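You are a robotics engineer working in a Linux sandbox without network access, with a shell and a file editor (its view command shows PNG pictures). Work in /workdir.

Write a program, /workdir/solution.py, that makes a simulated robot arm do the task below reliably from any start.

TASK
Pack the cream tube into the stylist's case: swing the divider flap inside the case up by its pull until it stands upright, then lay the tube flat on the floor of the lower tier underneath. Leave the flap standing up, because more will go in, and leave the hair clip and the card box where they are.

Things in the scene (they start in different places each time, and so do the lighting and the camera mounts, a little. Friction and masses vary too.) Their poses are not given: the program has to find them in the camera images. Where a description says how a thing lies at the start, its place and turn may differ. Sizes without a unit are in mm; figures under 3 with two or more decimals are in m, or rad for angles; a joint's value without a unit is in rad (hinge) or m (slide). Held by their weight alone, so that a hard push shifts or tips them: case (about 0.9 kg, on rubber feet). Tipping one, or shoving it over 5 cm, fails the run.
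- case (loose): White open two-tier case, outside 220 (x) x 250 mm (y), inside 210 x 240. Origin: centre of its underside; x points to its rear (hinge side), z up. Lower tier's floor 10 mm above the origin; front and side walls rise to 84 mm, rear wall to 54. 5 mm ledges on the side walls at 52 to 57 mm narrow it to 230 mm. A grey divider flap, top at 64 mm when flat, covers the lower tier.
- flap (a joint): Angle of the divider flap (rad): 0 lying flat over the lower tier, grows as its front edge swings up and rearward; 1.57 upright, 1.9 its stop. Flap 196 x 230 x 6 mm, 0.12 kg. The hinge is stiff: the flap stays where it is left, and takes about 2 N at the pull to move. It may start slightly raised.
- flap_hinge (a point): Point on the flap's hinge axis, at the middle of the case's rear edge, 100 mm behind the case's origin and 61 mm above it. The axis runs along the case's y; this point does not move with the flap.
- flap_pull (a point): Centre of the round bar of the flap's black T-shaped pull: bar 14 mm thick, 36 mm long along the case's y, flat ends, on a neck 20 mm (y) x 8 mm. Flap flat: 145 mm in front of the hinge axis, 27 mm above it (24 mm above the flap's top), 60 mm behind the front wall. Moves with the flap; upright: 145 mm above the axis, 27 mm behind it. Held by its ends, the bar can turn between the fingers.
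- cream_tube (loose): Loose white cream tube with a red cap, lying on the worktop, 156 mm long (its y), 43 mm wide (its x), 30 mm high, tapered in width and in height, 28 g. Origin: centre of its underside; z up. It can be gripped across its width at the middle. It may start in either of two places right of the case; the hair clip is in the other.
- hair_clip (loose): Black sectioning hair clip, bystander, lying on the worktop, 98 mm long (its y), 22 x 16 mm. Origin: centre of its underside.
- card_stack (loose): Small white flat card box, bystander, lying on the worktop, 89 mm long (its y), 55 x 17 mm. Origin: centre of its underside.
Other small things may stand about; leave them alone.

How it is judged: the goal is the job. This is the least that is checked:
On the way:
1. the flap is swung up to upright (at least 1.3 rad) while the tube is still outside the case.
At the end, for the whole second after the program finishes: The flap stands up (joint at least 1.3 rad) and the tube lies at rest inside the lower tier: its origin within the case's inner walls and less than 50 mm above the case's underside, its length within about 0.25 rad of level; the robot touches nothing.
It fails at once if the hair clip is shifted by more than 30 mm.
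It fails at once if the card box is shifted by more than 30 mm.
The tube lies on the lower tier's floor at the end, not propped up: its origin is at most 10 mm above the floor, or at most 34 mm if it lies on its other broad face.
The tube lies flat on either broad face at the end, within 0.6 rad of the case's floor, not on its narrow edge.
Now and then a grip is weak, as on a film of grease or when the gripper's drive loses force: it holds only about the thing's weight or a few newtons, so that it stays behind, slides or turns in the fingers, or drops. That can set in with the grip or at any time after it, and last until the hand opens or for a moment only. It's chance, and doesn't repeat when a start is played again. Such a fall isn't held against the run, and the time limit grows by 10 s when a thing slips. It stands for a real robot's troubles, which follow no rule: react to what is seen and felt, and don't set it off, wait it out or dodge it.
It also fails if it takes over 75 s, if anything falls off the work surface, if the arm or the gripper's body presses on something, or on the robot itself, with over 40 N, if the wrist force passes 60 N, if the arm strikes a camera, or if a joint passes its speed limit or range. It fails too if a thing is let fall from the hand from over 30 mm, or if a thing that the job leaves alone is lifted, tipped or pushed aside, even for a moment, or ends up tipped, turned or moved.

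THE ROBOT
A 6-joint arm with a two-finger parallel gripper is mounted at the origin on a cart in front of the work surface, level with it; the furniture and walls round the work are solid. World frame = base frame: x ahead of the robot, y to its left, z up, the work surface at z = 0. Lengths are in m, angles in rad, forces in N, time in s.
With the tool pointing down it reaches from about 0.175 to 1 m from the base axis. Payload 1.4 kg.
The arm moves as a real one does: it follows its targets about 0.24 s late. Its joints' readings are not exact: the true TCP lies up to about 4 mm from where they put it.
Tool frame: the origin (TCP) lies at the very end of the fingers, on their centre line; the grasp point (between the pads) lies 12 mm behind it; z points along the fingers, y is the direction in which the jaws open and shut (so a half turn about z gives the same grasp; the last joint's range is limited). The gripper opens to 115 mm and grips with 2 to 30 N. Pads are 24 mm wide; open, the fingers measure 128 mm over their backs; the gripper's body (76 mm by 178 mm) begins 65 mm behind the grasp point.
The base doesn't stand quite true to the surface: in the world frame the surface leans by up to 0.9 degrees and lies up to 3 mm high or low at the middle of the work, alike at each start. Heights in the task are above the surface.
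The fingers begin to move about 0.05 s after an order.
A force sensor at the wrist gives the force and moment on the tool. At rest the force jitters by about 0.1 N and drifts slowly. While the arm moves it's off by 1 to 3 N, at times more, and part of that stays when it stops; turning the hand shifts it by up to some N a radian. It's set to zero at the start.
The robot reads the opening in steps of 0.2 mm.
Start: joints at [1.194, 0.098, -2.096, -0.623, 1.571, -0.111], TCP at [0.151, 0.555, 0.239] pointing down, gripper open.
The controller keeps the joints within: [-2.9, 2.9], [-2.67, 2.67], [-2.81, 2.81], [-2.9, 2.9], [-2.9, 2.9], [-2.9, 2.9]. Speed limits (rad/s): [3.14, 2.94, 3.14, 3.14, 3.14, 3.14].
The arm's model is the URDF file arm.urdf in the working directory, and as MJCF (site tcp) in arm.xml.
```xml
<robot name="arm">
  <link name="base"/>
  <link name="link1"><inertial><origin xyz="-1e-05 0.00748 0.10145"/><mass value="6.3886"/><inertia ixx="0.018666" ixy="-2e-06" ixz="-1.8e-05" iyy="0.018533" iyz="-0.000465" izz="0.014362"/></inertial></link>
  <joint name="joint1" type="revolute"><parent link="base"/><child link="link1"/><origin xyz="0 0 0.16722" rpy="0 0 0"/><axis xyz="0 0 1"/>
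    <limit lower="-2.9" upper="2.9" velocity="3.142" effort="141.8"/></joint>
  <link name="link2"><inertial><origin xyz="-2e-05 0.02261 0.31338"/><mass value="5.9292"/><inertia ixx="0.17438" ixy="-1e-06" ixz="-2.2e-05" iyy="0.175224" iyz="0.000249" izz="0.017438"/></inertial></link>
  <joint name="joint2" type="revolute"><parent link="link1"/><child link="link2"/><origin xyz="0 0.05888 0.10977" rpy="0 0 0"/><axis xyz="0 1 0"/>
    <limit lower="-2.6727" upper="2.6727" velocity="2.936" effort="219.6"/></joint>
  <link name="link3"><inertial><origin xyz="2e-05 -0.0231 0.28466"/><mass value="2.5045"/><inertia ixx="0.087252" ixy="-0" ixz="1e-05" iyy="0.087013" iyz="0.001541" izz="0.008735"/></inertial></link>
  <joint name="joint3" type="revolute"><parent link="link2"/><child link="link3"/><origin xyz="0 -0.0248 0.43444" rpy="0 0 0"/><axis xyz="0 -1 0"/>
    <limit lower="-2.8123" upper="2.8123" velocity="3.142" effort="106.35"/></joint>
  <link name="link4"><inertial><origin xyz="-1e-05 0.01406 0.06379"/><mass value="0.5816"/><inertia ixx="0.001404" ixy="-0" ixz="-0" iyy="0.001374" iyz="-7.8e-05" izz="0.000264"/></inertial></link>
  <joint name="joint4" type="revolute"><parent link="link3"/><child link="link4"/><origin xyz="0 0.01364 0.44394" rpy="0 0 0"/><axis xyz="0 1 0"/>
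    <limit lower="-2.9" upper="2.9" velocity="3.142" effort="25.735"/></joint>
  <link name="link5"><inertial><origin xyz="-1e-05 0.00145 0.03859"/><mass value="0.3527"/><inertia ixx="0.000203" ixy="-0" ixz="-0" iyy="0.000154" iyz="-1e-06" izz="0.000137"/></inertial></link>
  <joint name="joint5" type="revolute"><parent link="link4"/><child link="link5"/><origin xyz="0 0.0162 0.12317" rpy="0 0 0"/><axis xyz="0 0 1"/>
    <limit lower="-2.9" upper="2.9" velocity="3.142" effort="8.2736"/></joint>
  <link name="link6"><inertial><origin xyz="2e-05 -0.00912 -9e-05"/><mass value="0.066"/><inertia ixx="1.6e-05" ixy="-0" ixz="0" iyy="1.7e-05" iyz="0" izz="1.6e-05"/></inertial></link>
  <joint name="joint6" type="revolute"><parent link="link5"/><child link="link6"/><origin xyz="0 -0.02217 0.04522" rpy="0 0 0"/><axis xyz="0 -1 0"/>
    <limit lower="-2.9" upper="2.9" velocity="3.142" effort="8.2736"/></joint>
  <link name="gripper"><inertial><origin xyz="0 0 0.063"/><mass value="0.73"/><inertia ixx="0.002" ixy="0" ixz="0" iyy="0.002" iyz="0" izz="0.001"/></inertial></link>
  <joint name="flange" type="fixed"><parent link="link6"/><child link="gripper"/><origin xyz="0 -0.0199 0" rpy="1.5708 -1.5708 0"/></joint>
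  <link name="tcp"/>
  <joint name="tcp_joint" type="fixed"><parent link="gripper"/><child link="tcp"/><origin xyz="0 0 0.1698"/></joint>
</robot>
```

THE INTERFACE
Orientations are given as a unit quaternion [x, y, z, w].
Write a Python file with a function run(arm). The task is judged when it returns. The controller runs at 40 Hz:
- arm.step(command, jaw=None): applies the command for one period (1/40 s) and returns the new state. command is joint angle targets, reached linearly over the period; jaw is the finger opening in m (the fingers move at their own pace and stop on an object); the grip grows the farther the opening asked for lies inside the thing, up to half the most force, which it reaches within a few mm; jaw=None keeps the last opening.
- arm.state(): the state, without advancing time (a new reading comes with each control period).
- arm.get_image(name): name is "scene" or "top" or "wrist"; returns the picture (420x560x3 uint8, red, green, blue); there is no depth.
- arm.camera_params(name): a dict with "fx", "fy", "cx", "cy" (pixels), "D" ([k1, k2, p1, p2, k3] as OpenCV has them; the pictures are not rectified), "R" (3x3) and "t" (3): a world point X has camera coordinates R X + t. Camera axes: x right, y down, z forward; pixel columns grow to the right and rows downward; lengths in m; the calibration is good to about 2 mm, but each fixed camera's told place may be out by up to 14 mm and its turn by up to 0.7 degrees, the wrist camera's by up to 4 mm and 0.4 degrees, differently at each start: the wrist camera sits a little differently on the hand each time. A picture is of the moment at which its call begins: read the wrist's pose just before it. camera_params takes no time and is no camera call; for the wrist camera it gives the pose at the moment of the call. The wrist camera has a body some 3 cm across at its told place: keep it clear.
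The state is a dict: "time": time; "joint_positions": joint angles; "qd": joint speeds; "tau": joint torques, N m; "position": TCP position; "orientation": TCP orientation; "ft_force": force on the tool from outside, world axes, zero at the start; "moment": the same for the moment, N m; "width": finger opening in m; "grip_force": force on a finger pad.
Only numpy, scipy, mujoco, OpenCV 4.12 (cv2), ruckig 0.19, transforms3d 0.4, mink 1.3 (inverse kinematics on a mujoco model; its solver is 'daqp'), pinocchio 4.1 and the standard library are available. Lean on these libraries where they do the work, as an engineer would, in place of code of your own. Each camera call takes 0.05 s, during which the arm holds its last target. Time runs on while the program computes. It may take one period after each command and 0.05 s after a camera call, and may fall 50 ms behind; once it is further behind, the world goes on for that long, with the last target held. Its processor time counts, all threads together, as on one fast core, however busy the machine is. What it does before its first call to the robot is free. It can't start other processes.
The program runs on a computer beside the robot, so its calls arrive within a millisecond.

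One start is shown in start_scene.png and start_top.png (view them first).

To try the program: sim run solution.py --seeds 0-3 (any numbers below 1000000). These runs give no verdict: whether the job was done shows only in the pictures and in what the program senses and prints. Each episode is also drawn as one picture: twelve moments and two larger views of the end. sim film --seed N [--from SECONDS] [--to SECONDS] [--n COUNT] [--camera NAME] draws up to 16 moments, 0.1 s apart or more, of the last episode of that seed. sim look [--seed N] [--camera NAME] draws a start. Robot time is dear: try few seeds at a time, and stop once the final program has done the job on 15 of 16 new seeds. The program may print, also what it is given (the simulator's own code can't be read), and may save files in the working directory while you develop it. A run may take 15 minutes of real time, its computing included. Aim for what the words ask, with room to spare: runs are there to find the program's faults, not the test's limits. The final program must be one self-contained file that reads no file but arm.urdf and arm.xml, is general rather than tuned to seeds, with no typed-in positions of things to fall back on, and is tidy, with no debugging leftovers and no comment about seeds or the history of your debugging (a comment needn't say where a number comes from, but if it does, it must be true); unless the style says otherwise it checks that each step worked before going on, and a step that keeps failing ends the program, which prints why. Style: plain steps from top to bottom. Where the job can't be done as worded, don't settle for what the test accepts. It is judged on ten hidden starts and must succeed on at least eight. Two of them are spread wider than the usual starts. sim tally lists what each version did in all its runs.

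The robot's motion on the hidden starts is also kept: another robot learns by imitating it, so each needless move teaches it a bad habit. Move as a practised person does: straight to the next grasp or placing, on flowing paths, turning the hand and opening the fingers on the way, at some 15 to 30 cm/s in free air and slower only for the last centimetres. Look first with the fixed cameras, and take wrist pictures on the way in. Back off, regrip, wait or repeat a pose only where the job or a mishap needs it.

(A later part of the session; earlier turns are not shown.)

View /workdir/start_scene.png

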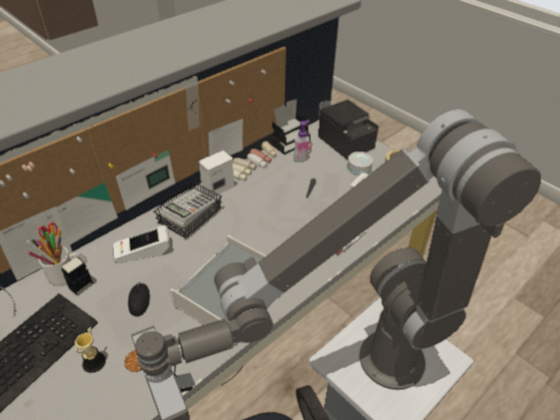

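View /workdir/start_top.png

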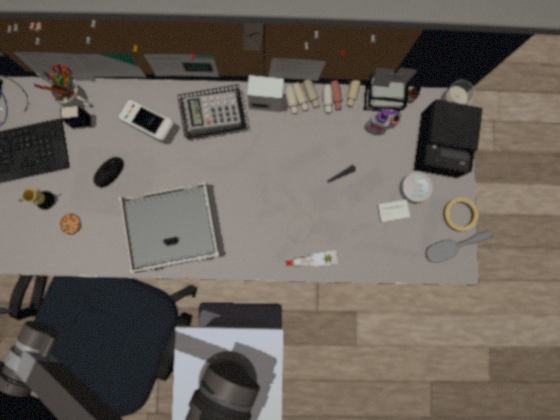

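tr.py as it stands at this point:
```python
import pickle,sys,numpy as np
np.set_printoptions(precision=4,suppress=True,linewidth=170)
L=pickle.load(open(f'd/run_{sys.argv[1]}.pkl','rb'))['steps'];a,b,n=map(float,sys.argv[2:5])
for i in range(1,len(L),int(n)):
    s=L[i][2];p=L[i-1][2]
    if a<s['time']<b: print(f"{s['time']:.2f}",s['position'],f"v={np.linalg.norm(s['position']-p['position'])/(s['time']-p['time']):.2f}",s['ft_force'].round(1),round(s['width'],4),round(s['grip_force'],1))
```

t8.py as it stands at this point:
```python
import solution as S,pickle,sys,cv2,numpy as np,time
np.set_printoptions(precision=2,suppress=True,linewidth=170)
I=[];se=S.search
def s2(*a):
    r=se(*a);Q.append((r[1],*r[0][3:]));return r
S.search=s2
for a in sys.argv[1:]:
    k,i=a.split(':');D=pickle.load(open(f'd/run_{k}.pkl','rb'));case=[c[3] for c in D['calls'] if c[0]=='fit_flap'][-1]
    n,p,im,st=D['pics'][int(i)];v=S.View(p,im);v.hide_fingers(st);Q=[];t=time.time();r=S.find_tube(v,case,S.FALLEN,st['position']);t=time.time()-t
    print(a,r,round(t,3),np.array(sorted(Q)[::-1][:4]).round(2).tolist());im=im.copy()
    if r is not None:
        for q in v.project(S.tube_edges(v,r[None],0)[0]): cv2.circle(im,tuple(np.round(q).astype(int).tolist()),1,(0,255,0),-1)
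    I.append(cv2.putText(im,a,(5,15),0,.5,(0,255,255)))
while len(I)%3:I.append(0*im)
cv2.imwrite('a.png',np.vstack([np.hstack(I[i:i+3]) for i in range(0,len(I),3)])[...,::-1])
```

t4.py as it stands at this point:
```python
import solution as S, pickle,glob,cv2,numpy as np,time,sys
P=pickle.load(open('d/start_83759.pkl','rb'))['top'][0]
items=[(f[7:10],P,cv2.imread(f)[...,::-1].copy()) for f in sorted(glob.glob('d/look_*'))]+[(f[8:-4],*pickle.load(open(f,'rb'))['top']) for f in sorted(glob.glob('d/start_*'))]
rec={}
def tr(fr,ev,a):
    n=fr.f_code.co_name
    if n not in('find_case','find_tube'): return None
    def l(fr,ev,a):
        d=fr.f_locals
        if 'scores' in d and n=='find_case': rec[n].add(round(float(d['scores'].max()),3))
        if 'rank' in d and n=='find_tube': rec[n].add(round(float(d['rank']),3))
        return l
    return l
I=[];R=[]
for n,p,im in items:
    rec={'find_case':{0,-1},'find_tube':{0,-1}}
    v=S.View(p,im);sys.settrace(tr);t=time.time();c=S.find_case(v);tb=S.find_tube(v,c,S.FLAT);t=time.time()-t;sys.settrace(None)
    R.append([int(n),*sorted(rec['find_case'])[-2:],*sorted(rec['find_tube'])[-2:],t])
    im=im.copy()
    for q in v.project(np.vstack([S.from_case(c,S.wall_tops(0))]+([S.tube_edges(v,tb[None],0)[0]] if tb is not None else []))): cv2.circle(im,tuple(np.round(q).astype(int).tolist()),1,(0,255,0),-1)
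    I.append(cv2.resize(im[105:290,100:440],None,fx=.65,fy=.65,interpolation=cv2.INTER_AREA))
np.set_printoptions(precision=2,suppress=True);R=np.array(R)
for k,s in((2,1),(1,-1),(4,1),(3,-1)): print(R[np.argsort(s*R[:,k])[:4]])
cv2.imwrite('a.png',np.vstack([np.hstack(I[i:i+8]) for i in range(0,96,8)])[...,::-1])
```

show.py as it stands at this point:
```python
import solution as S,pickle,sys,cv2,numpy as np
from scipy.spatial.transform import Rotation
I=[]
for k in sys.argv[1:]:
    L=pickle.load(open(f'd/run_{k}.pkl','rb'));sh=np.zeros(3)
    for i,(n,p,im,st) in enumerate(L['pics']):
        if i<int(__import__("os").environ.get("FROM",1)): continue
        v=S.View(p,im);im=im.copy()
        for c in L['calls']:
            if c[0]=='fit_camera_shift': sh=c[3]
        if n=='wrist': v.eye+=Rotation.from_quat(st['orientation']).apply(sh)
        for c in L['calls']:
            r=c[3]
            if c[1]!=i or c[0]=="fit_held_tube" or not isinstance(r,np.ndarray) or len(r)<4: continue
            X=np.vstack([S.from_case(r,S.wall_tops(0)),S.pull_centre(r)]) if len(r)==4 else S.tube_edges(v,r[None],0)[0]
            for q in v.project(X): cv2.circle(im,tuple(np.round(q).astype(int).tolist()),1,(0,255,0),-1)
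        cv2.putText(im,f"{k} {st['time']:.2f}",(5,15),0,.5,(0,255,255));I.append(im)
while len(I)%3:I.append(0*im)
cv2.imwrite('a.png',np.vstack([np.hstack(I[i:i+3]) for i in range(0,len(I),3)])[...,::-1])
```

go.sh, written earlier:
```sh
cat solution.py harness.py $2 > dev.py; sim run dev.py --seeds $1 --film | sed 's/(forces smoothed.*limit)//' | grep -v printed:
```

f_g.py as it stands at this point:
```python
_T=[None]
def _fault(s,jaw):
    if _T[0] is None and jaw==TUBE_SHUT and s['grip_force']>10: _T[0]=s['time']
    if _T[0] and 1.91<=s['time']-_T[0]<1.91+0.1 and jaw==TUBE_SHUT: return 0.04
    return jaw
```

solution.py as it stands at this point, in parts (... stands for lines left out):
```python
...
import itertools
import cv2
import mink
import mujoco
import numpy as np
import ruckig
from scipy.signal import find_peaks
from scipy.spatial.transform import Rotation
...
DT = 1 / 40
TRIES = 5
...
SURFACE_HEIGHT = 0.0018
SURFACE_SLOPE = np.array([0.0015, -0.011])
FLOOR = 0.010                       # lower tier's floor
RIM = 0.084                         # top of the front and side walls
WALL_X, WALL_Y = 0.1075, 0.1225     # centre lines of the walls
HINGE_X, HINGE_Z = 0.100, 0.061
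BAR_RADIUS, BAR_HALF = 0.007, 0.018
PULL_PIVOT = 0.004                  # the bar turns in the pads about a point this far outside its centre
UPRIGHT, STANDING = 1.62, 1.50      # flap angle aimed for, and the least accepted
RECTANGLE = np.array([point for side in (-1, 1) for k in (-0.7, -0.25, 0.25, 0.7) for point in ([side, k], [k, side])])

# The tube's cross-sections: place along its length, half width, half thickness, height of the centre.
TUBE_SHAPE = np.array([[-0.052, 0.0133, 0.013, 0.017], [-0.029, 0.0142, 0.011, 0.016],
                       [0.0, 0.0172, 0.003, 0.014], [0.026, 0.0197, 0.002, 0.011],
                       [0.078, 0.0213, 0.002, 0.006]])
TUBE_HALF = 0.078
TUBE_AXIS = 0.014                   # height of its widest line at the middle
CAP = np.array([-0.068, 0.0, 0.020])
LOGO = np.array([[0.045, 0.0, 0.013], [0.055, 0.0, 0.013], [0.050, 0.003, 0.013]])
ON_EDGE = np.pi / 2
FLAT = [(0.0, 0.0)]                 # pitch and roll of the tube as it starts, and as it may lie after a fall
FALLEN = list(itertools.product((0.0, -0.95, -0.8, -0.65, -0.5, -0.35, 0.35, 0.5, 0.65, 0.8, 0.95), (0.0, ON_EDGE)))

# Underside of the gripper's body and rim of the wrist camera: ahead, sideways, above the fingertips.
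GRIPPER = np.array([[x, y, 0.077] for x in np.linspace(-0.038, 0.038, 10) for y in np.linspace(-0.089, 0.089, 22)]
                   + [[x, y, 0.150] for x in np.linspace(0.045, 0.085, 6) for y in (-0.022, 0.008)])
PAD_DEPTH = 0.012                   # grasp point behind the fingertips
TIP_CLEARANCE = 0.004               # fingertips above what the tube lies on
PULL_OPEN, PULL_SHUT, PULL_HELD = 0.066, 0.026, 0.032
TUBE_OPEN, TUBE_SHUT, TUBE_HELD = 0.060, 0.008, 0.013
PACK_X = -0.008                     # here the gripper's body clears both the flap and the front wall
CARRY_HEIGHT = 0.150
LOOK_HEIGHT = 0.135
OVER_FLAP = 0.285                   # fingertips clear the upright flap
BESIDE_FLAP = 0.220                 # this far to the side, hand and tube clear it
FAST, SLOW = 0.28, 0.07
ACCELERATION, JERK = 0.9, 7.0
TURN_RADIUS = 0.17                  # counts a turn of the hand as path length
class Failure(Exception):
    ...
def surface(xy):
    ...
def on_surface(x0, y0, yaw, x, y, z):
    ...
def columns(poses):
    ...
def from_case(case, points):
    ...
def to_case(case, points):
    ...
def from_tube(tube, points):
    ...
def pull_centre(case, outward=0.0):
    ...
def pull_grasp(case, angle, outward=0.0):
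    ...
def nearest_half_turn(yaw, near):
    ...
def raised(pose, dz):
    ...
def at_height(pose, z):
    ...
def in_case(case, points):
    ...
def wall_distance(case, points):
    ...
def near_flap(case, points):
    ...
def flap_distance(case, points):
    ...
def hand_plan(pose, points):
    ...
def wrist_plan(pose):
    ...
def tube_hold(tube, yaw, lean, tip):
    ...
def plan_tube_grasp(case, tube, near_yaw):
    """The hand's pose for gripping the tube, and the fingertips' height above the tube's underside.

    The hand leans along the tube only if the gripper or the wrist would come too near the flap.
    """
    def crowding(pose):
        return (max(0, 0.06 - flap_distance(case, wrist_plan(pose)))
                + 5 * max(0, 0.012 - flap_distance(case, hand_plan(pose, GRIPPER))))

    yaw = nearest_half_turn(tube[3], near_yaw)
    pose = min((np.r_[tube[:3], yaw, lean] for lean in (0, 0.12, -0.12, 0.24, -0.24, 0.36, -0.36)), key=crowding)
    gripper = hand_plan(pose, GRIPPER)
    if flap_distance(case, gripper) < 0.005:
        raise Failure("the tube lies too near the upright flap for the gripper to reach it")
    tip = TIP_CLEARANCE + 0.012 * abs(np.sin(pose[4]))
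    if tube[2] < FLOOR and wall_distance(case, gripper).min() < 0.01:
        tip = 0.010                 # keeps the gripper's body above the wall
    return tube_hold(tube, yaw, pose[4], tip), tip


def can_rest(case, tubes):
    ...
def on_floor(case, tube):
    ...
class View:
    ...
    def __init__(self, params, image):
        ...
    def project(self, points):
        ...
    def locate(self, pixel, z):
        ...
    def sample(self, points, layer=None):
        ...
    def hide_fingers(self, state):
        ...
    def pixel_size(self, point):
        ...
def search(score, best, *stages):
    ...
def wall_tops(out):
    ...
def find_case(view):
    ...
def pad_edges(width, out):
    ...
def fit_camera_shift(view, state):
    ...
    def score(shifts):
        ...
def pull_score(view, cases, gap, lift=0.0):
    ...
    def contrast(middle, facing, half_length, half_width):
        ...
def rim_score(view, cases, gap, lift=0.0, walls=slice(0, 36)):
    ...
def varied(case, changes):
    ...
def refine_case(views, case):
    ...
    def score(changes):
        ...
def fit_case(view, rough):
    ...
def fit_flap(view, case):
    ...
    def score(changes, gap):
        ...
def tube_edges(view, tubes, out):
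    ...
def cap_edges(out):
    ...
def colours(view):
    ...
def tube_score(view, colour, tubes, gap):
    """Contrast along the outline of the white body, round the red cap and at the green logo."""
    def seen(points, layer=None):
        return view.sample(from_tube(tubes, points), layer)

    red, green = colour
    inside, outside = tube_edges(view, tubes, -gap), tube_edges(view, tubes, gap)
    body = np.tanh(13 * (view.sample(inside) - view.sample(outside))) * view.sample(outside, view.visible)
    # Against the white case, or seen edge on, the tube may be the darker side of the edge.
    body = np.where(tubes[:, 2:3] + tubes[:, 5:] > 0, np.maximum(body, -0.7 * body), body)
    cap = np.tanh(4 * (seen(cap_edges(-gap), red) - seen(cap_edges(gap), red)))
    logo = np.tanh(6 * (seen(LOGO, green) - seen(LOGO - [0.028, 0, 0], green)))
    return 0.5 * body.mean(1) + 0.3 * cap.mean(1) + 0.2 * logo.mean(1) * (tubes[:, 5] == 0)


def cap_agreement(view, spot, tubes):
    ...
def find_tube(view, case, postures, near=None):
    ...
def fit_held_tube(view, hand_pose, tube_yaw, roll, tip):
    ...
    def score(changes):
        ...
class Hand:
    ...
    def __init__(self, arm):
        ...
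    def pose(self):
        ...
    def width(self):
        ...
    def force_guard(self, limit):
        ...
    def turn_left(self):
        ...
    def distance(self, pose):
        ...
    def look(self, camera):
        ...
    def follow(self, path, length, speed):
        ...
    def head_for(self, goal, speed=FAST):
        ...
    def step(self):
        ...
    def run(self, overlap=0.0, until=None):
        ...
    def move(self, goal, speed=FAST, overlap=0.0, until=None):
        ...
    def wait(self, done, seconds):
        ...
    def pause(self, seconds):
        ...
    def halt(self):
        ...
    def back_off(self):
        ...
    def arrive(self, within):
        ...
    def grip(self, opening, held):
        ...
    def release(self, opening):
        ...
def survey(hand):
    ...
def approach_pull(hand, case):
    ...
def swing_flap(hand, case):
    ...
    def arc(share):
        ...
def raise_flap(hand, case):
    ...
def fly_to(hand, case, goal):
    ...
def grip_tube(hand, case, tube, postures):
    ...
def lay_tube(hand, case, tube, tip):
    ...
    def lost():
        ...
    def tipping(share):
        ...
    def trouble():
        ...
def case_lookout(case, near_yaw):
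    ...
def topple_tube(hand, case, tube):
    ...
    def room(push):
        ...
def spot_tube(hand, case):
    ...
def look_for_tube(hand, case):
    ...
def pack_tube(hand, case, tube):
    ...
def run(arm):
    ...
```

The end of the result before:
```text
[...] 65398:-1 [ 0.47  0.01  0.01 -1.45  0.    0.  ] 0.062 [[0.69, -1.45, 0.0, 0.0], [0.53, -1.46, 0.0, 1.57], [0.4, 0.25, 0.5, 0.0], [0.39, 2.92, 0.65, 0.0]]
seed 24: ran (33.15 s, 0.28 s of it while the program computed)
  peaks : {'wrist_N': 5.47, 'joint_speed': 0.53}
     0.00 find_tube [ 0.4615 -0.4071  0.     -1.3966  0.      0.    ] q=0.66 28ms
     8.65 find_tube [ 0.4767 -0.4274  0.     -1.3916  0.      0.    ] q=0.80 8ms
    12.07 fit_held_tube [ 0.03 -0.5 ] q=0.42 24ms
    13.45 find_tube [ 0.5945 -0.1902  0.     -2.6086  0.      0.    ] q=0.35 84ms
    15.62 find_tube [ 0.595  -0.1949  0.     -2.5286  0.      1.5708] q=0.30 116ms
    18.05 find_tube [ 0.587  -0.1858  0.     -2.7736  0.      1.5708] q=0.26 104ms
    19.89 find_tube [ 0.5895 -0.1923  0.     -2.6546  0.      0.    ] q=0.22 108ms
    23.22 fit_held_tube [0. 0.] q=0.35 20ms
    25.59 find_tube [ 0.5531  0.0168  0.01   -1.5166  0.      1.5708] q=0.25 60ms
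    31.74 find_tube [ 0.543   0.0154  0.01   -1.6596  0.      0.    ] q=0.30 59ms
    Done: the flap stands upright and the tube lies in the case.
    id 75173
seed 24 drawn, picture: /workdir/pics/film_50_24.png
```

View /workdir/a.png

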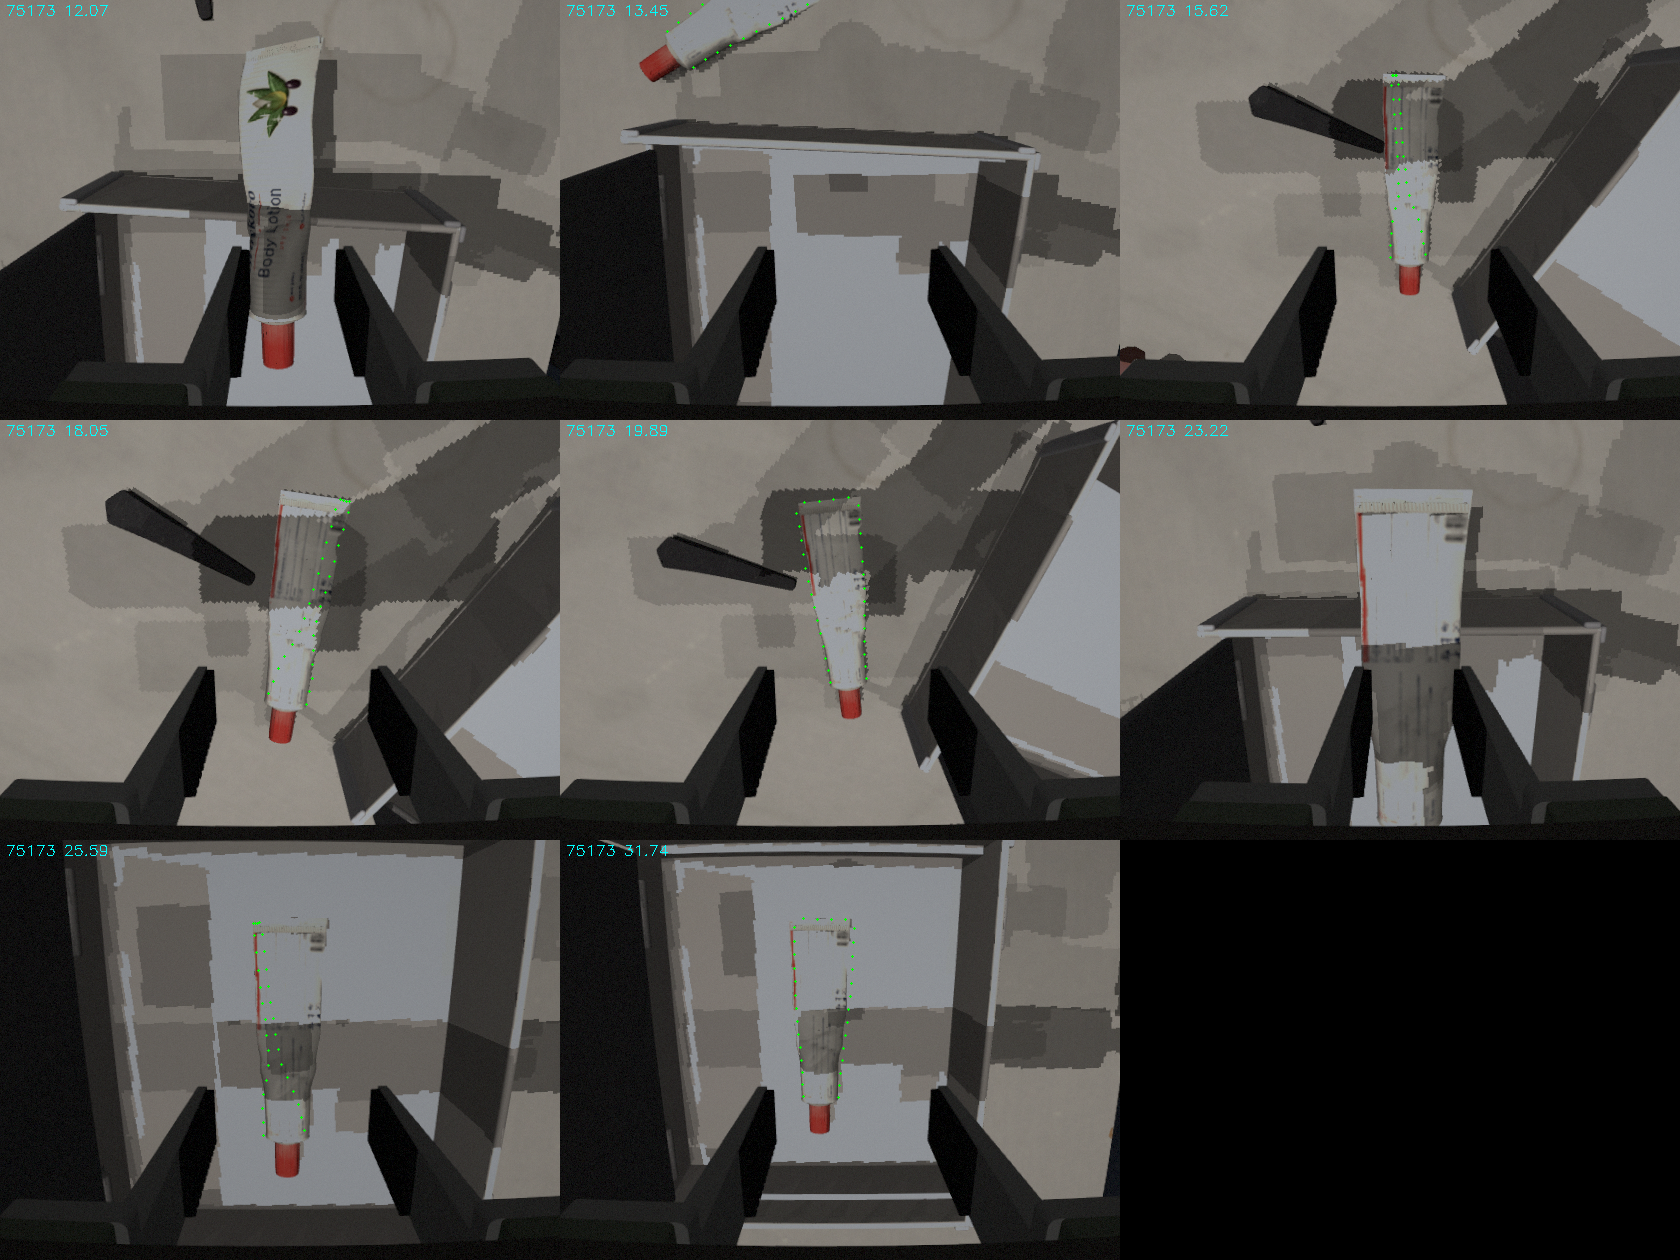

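```bash
cd /workdir; cp d/run_75173.pkl d/run_back.pkl; python3 tr.py back 16.3 17.5 3; python3 - <<'E'
s=open('solution.py').read()
def rep(a,b):
    global s
    assert a in s,a
    s=s.replace(a,b)
rep("ON_EDGE = np","""STRIPE = np.array([[x, y, 0.009] for x in (0.035, 0.045, 0.055, 0.063) for y in np.linspace(0.016, 0.022, 5)])
CODE = np.array([[x, y, 0.008] for x in np.linspace(0.056, 0.068, 5) for y in (-0.013, -0.017)])
ON_EDGE = np""")
rep("CAP = np.array([-0.068","# Its marks: red cap, green logo on the front, red stripe and dark code on the back.\nCAP = np.array([-0.068")
rep("round the red cap and at the green logo.","round the red cap and at either broad face's marks.")
rep('''    return 0.5 * body.mean(1) + 0.3 * cap.mean(1) + 0.2 * logo.mean(1) * (tubes[:, 5] == 0)
''','''    stripe = (seen(STRIPE, red) - seen(STRIPE * [1, 0.5, 1], red)).reshape(-1, 4, 5).max(2).mean(1)
    code = (seen(CODE * [1, 0.3, 1]) - seen(CODE)).max(1)
    face = np.maximum(logo.mean(1), np.tanh(np.minimum(15 * (stripe - 0.04), 5 * code)))
    return 0.5 * body.mean(1) + 0.3 * cap.mean(1) + 0.2 * face * (tubes[:, 5] == 0)
''')
open('solution.py','w').write(s)
E
python3 t8.py g2.0:6 g1.91:6 g1.91:7 g1.91:9 g1.91:10 g1.91:12 g1.91:13 back:7 back:8 back:9 back:11 back:12; python3 t4.py | tail -8|head -4
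```

```text
16.35 [ 0.5952 -0.1942  0.0451] v=0.11 [ 0.7  0.5 -1.2] 0.06 0.0
16.43 [ 0.5954 -0.1946  0.0379] v=0.09 [ 0.2 -0.1 -0.7] 0.06 0.0
16.50 [ 0.5956 -0.1948  0.0318] v=0.08 [ 0.7 -0.6  0.5] 0.06 0.0
16.57 [ 0.5956 -0.1949  0.0262] v=0.07 [-0.2 -0.8  0.6] 0.06 0.0
16.65 [ 0.5952 -0.1948  0.0215] v=0.06 [-0.2  0.4 -0.4] 0.06 0.0
16.73 [ 0.595  -0.1947  0.0185] v=0.03 [-0.2  0.   0.2] 0.06 0.0
16.80 [ 0.595  -0.1947  0.017 ] v=0.01 [ 0.1  0.1 -0. ] 0.0565 0.0
16.88 [ 0.5951 -0.1948  0.0165] v=0.01 [0.4 0.2 0.2] 0.0465 0.1
16.95 [ 0.5953 -0.1949  0.0163] v=0.00 [0.1 0.3 0.4] 0.035 0.1
17.02 [ 0.5955 -0.195   0.0162] v=0.00 [-0.5  0.3  2.4] 0.0328 14.3
17.10 [ 0.5956 -0.195   0.0162] v=0.00 [-1.3  0.6  4.2] 0.0328 14.5
17.18 [ 0.5958 -0.195   0.0163] v=0.01 [1.1 0.9 4.2] 0.0322 8.7
17.25 [ 0.5952 -0.1948  0.0166] v=0.01 [ 0.4 -0.   0.1] 0.0328 1.6
17.32 [ 0.5945 -0.1946  0.0197] v=0.06 [ 0.4 -0.1 -0.1] 0.0315 1.4
17.40 [ 0.5942 -0.1945  0.0276] v=0.13 [-0.1 -0.2 -1.6] 0.0207 0.0
17.48 [ 0.5942 -0.1945  0.0401] v=0.19 [-0.  -0.1 -0.2] 0.0106 0.0
g2.0:6 [ 0.59 -0.01  0.01 -0.96  0.    0.  ] 0.089 [[0.74, -0.96, 0.0, 0.0], [0.49, -1.1, 0.0, 1.57], [0.47, 2.28, 0.65, 0.0], [0.47, 2.2, 0.5, 0.0]]
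g1.91:6 [ 0.55 -0.13  0.05 -1.62 -0.8   1.57] 0.152 [[0.64, -1.62, -0.8, 1.57], [0.64, -1.6, -0.95, 1.57], [0.6, -1.63, -0.65, 1.57], [0.52, -1.39, -0.8, 0.0]]
g1.91:7 [ 0.55 -0.13  0.05 -1.63 -0.8   1.57] 0.15 [[0.63, -1.63, -0.8, 1.57], [0.61, -1.64, -0.95, 1.57], [0.6, -1.53, -0.8, 0.0], [0.56, -1.47, -0.95, 0.0]]
g1.91:9 [ 0.54  0.    0.01 -1.66  0.    1.57] 0.093 [[0.64, -1.66, 0.0, 1.57], [0.55, -1.62, 0.0, 0.0], [0.49, 0.12, 0.5, 0.0], [0.48, 1.35, 0.95, 0.0]]
g1.91:10 [ 0.54  0.    0.01 -1.66  0.    1.57] 0.093 [[0.51, -1.66, 0.0, 1.57], [0.49, 0.57, 0.65, 0.0], [0.47, 0.43, 0.5, 1.57], [0.44, 0.23, 0.5, 0.0]]
g1.91:12 [ 0.55  0.01  0.01 -1.62  0.    0.  ] 0.198 [[0.51, -1.62, 0.0, 0.0], [0.49, -2.58, 0.35, 0.0], [0.46, 2.73, 0.65, 1.57], [0.46, -1.92, 0.0, 1.57]]
g1.91:13 [ 0.53  0.01  0.01 -1.82  0.    1.57] 0.133 [[0.49, -1.82, 0.0, 1.57], [0.42, -1.69, 0.0, 0.0], [0.38, -2.95, 0.65, 0.0], [0.36, 0.05, 0.65, 1.57]]
back:7 [ 0.59 -0.19  0.   -2.6   0.    0.  ] 0.189 [[0.72, -2.6, 0.0, 0.0], [0.55, -2.53, 0.0, 1.57], [0.44, 2.79, 0.35, 0.0], [0.39, 0.98, -0.35, 0.0]]
back:8 [ 0.59 -0.19  0.   -2.65  0.    0.  ] 0.181 [[0.74, -2.65, 0.0, 0.0], [0.59, -2.77, 0.0, 1.57], [0.43, 1.44, 0.65, 0.0], [0.43, 0.88, -0.35, 0.0]]
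back:9 [ 0.59 -0.19  0.   -2.65  0.    0.  ] 0.185 [[0.72, -2.65, 0.0, 0.0], [0.56, -2.8, 0.0, 1.57], [0.38, 1.42, 0.5, 0.0], [0.37, 1.28, 0.35, 0.0]]
back:11 [ 0.55  0.02  0.01 -1.64  0.    0.  ] 0.095 [[0.75, -1.64, 0.0, 0.0], [0.5, -1.52, 0.0, 1.57], [0.46, -0.1, 0.65, 0.0], [0.46, 0.42, 0.5, 0.0]]
back:12 [ 0.54  0.02  0.01 -1.66  0.    0.  ] 0.093 [[0.72, -1.66, 0.0, 0.0], [0.49, -1.78, 0.0, 1.57], [0.42, -0.62, 0.5, 0.0], [0.42, 0.27, 0.65, 0.0]]
[[77088.       0.17     0.34     3.57     3.85     0.12]
 [  169.       0.18     0.46     3.61     3.86     0.11]
 [  130.       0.2      0.58     3.53     3.86     0.13]
 [  174.       0.19     0.55     3.49     3.87     0.11]]
```

```bash
cd /workdir; sed -i 's/tip = 0.010    /tip = 0.009    /' solution.py
python3 - <<'E'
old=open('v1.py').read()
open('f_t.py','w').write(open('f_g.py').read()+f'''
_O={{}}; exec({old!r},_O)
def _run(arm):
    h=_O['Hand'](arm); case,tube=_O['survey'](h); case=_O['raise_flap'](h,_O['approach_pull'](h,case))
    for k in range(2):
        held=_O['grip_tube'](h,case,tube)
        if held: _O['lay_tube'](h,case,*held)
        tube=_O['look_for_tube'](h,case)
    h.pause(.5); hand=Hand(arm); hand.camera_shift=h.camera_shift
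    try: pack_tube(hand,case,look_for_tube(hand,case)); print('Done')
    except Failure as e: print(e)
''')
s=open('f_t.py').read().replace("jaw==TUBE_SHUT","jaw==0.015");open('f_t.py','w').write(s)
E
cat > f_p.py <<'E'
_T=[None,None]
def _fault(s,jaw):
    if _T[0] is None and jaw==TUBE_SHUT and s['grip_force']>10: _T[0]=s['time'];_T[1]=s['width']-.0012
    if _T[0] and .3<=s['time']-_T[0]<1.6 and jaw==TUBE_SHUT:
        if s['grip_force']>.3: _T[1]+=min(.00006,.00003*(s['grip_force']-.2))
        return _T[1]
    return jaw
_pl=plan_tube_grasp
def plan_tube_grasp(c,t,y):
    g,tip=_pl(c,t,y)
    if _T[0] is None: g[:2]+=OFF*np.array([np.cos(t[3]),np.sin(t[3])])
    return g,tip
OFF=-.03
E
sh go.sh 24 f_t.py | grep -Ev "shift|_case|_flap |refine|1 run"; sh go.sh 23 f_p.py | grep -Ev "shift|_case|_flap |refine|1 run"; FROM=5 python3 show.py 75173 10367; python3 tr.py 10367 9.3 15 6
```

View /workdir/a.png

```text
seed 24: ran (54.78 s, 0.15 s of it while the program computed)
  peaks : {'wrist_N': 21.71, 'joint_speed': 0.53}
    22.68 find_tube [ 0.5384  0.0025  0.01   -1.6496  0.      1.5708] q=0.33 117ms
    28.80 find_tube [ 0.5067  0.0065  0.01   -1.7186  0.      1.5708] q=0.33 103ms
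    34.90 find_tube [ 0.5048  0.0052  0.01   -1.7346  0.      1.5708] q=0.31 114ms
    41.08 find_tube [ 0.5048  0.0052  0.01   -1.7346  0.      1.5708] q=0.31 109ms
    47.20 find_tube [ 0.5048  0.0052  0.01   -1.7346  0.      1.5708] q=0.29 106ms
    53.33 find_tube [ 0.5048  0.0052  0.01   -1.7346  0.      1.5708] q=0.30 102ms
    the tube still doesn't lie flat in the case
    id 75173
seed 24 drawn, picture: /workdir/pics/film_51_24.png
seed 23: ran (20.82 s, 0.14 s of it while the program computed)
  peaks : {'wrist_N': 15.16, 'joint_speed': 0.26}
     0.00 find_tube [ 0.5658 -0.2582  0.     -1.5816  0.      0.    ] q=0.90 73ms
     8.22 find_tube [ 0.5706 -0.246   0.     -1.5746  0.      0.    ] q=0.81 15ms
    12.07 find_tube None q=0.81 4ms
    12.07 find_tube [ 0.5537 -0.0448  0.      1.9414  0.      0.    ] q=0.65 44ms
    14.04 find_tube [ 0.5593 -0.0442  0.      1.9584  0.      0.    ] q=0.56 46ms
    16.97 fit_held_tube [-0.003 -0.1  ] q=0.65 51ms
    19.39 find_tube [0.4358 0.2146 0.01   1.8664 0.     0.    ] q=0.22 111ms
    Done: the flap stands upright and the tube lies in the case.
    id 10367
seed 23 drawn, picture: /workdir/pics/film_52_23.png
9.37 [ 0.5708 -0.2159  0.0113] v=0.01 [-1.  -0.1  0.2] 0.0501 0.0
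9.52 [ 0.5711 -0.216   0.0107] v=0.00 [-1.3 -0.2  1.5] 0.0291 15.0
9.67 [ 0.5715 -0.2162  0.0107] v=0.00 [-1.5  0.2  3.4] 0.0291 15.0
9.82 [ 0.5705 -0.2156  0.0115] v=0.03 [-0.8 -0.4 -1. ] 0.0291 15.0
9.97 [ 0.5696 -0.2152  0.0256] v=0.15 [-2.   0.5 -1.1] 0.0291 15.0
10.12 [ 0.5707 -0.2157  0.0567] v=0.24 [-0.6  0.  -0.9] 0.0291 15.0
10.27 [ 0.5709 -0.2153  0.0946] v=0.25 [-0.2 -0.2  0.3] 0.0291 13.8
10.42 [ 0.5703 -0.2084  0.1279] v=0.20 [-0.6  0.   0.1] 0.0293 8.3
10.57 [ 0.5635 -0.1863  0.145 ] v=0.21 [ 0.3 -0.6  0.4] 0.0296 4.1
10.72 [ 0.5519 -0.1521  0.1493] v=0.26 [-1.5 -0.   0.1] 0.0298 1.5
10.87 [ 0.5396 -0.1137  0.1504] v=0.27 [-0.4 -1.2 -0.6] 0.0302 0.2
11.02 [ 0.5272 -0.0741  0.151 ] v=0.28 [-1.   0.1 -0.2] 0.0302 0.0
11.17 [ 0.5147 -0.0342  0.1511] v=0.28 [-0.1 -0.9  0.2] 0.0302 0.0
11.32 [0.5021 0.0057 0.1511] v=0.28 [-1.6  0.3  0.7] 0.0167 0.0
11.47 [0.4896 0.0448 0.1511] v=0.25 [ 0.6  1.3 -0.4] 0.0124 0.0
11.62 [0.4816 0.0679 0.1511] v=0.10 [-1.1 -0.4 -0. ] 0.034 0.0
11.77 [0.4791 0.0753 0.1506] v=0.03 [-0.5 -0.6  0.2] 0.0564 0.0
11.92 [0.4781 0.0774 0.15  ] v=0.01 [-0.8 -0.3  0.1] 0.0598 0.0
12.07 [0.4776 0.0783 0.1498] v=0.00 [-0.7 -0.2 -0. ] 0.06 0.0
12.32 [0.4774 0.0789 0.1501] v=0.00 [-0.9 -0.4  0. ] 0.06 0.0
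12.47 [0.4761 0.079  0.152 ] v=0.03 [-0.8 -0.5 -0.3] 0.06 0.0
12.62 [0.4759 0.0791 0.1664] v=0.15 [-1.  -1.2 -0.7] 0.06 0.0
12.77 [0.4772 0.0791 0.1969] v=0.24 [-1.2 -1.3  0.7] 0.06 0.0
12.92 [0.4791 0.079  0.235 ] v=0.25 [-0.5 -0.7  0.9] 0.06 0.0
13.07 [0.4837 0.0726 0.2658] v=0.19 [-1.1  0.8 -0.1] 0.06 0.0
13.22 [0.4943 0.055  0.281 ] v=0.18 [-2.1 -0.8  0.7] 0.06 0.0
13.37 [0.5084 0.0319 0.282 ] v=0.18 [-1.2  0.6  1.2] 0.06 0.0
13.52 [0.5213 0.0116 0.2674] v=0.20 [-0.5 -1.2  0.8] 0.06 0.0
13.67 [ 0.5318 -0.0043  0.2386] v=0.25 [-0.8 -0.4 -0.7] 0.06 0.0
13.82 [ 0.5404 -0.0184  0.2019] v=0.27 [-0.2 -0.1 -0.1] 0.06 0.0
13.97 [ 0.5482 -0.0308  0.1642] v=0.27 [-0.7  0.   0.2] 0.06 0.0
14.17 [ 0.553  -0.0404  0.1173] v=0.20 [-0.6  0.1  0.1] 0.06 0.0
14.32 [ 0.5549 -0.0428  0.0942] v=0.14 [-0.8 -0.4 -0.3] 0.06 0.0
14.47 [ 0.5567 -0.0434  0.069 ] v=0.18 [-0.9 -0.6 -1.1] 0.06 0.0
14.62 [ 0.5581 -0.0437  0.0454] v=0.13 [-1.3 -0.3 -0.5] 0.06 0.0
14.77 [ 0.5593 -0.0439  0.0301] v=0.09 [-0.9 -0.4 -0.8] 0.06 0.0
14.92 [ 0.5597 -0.044   0.0184] v=0.07 [-0.8 -0.3  0.3] 0.06 0.0
```

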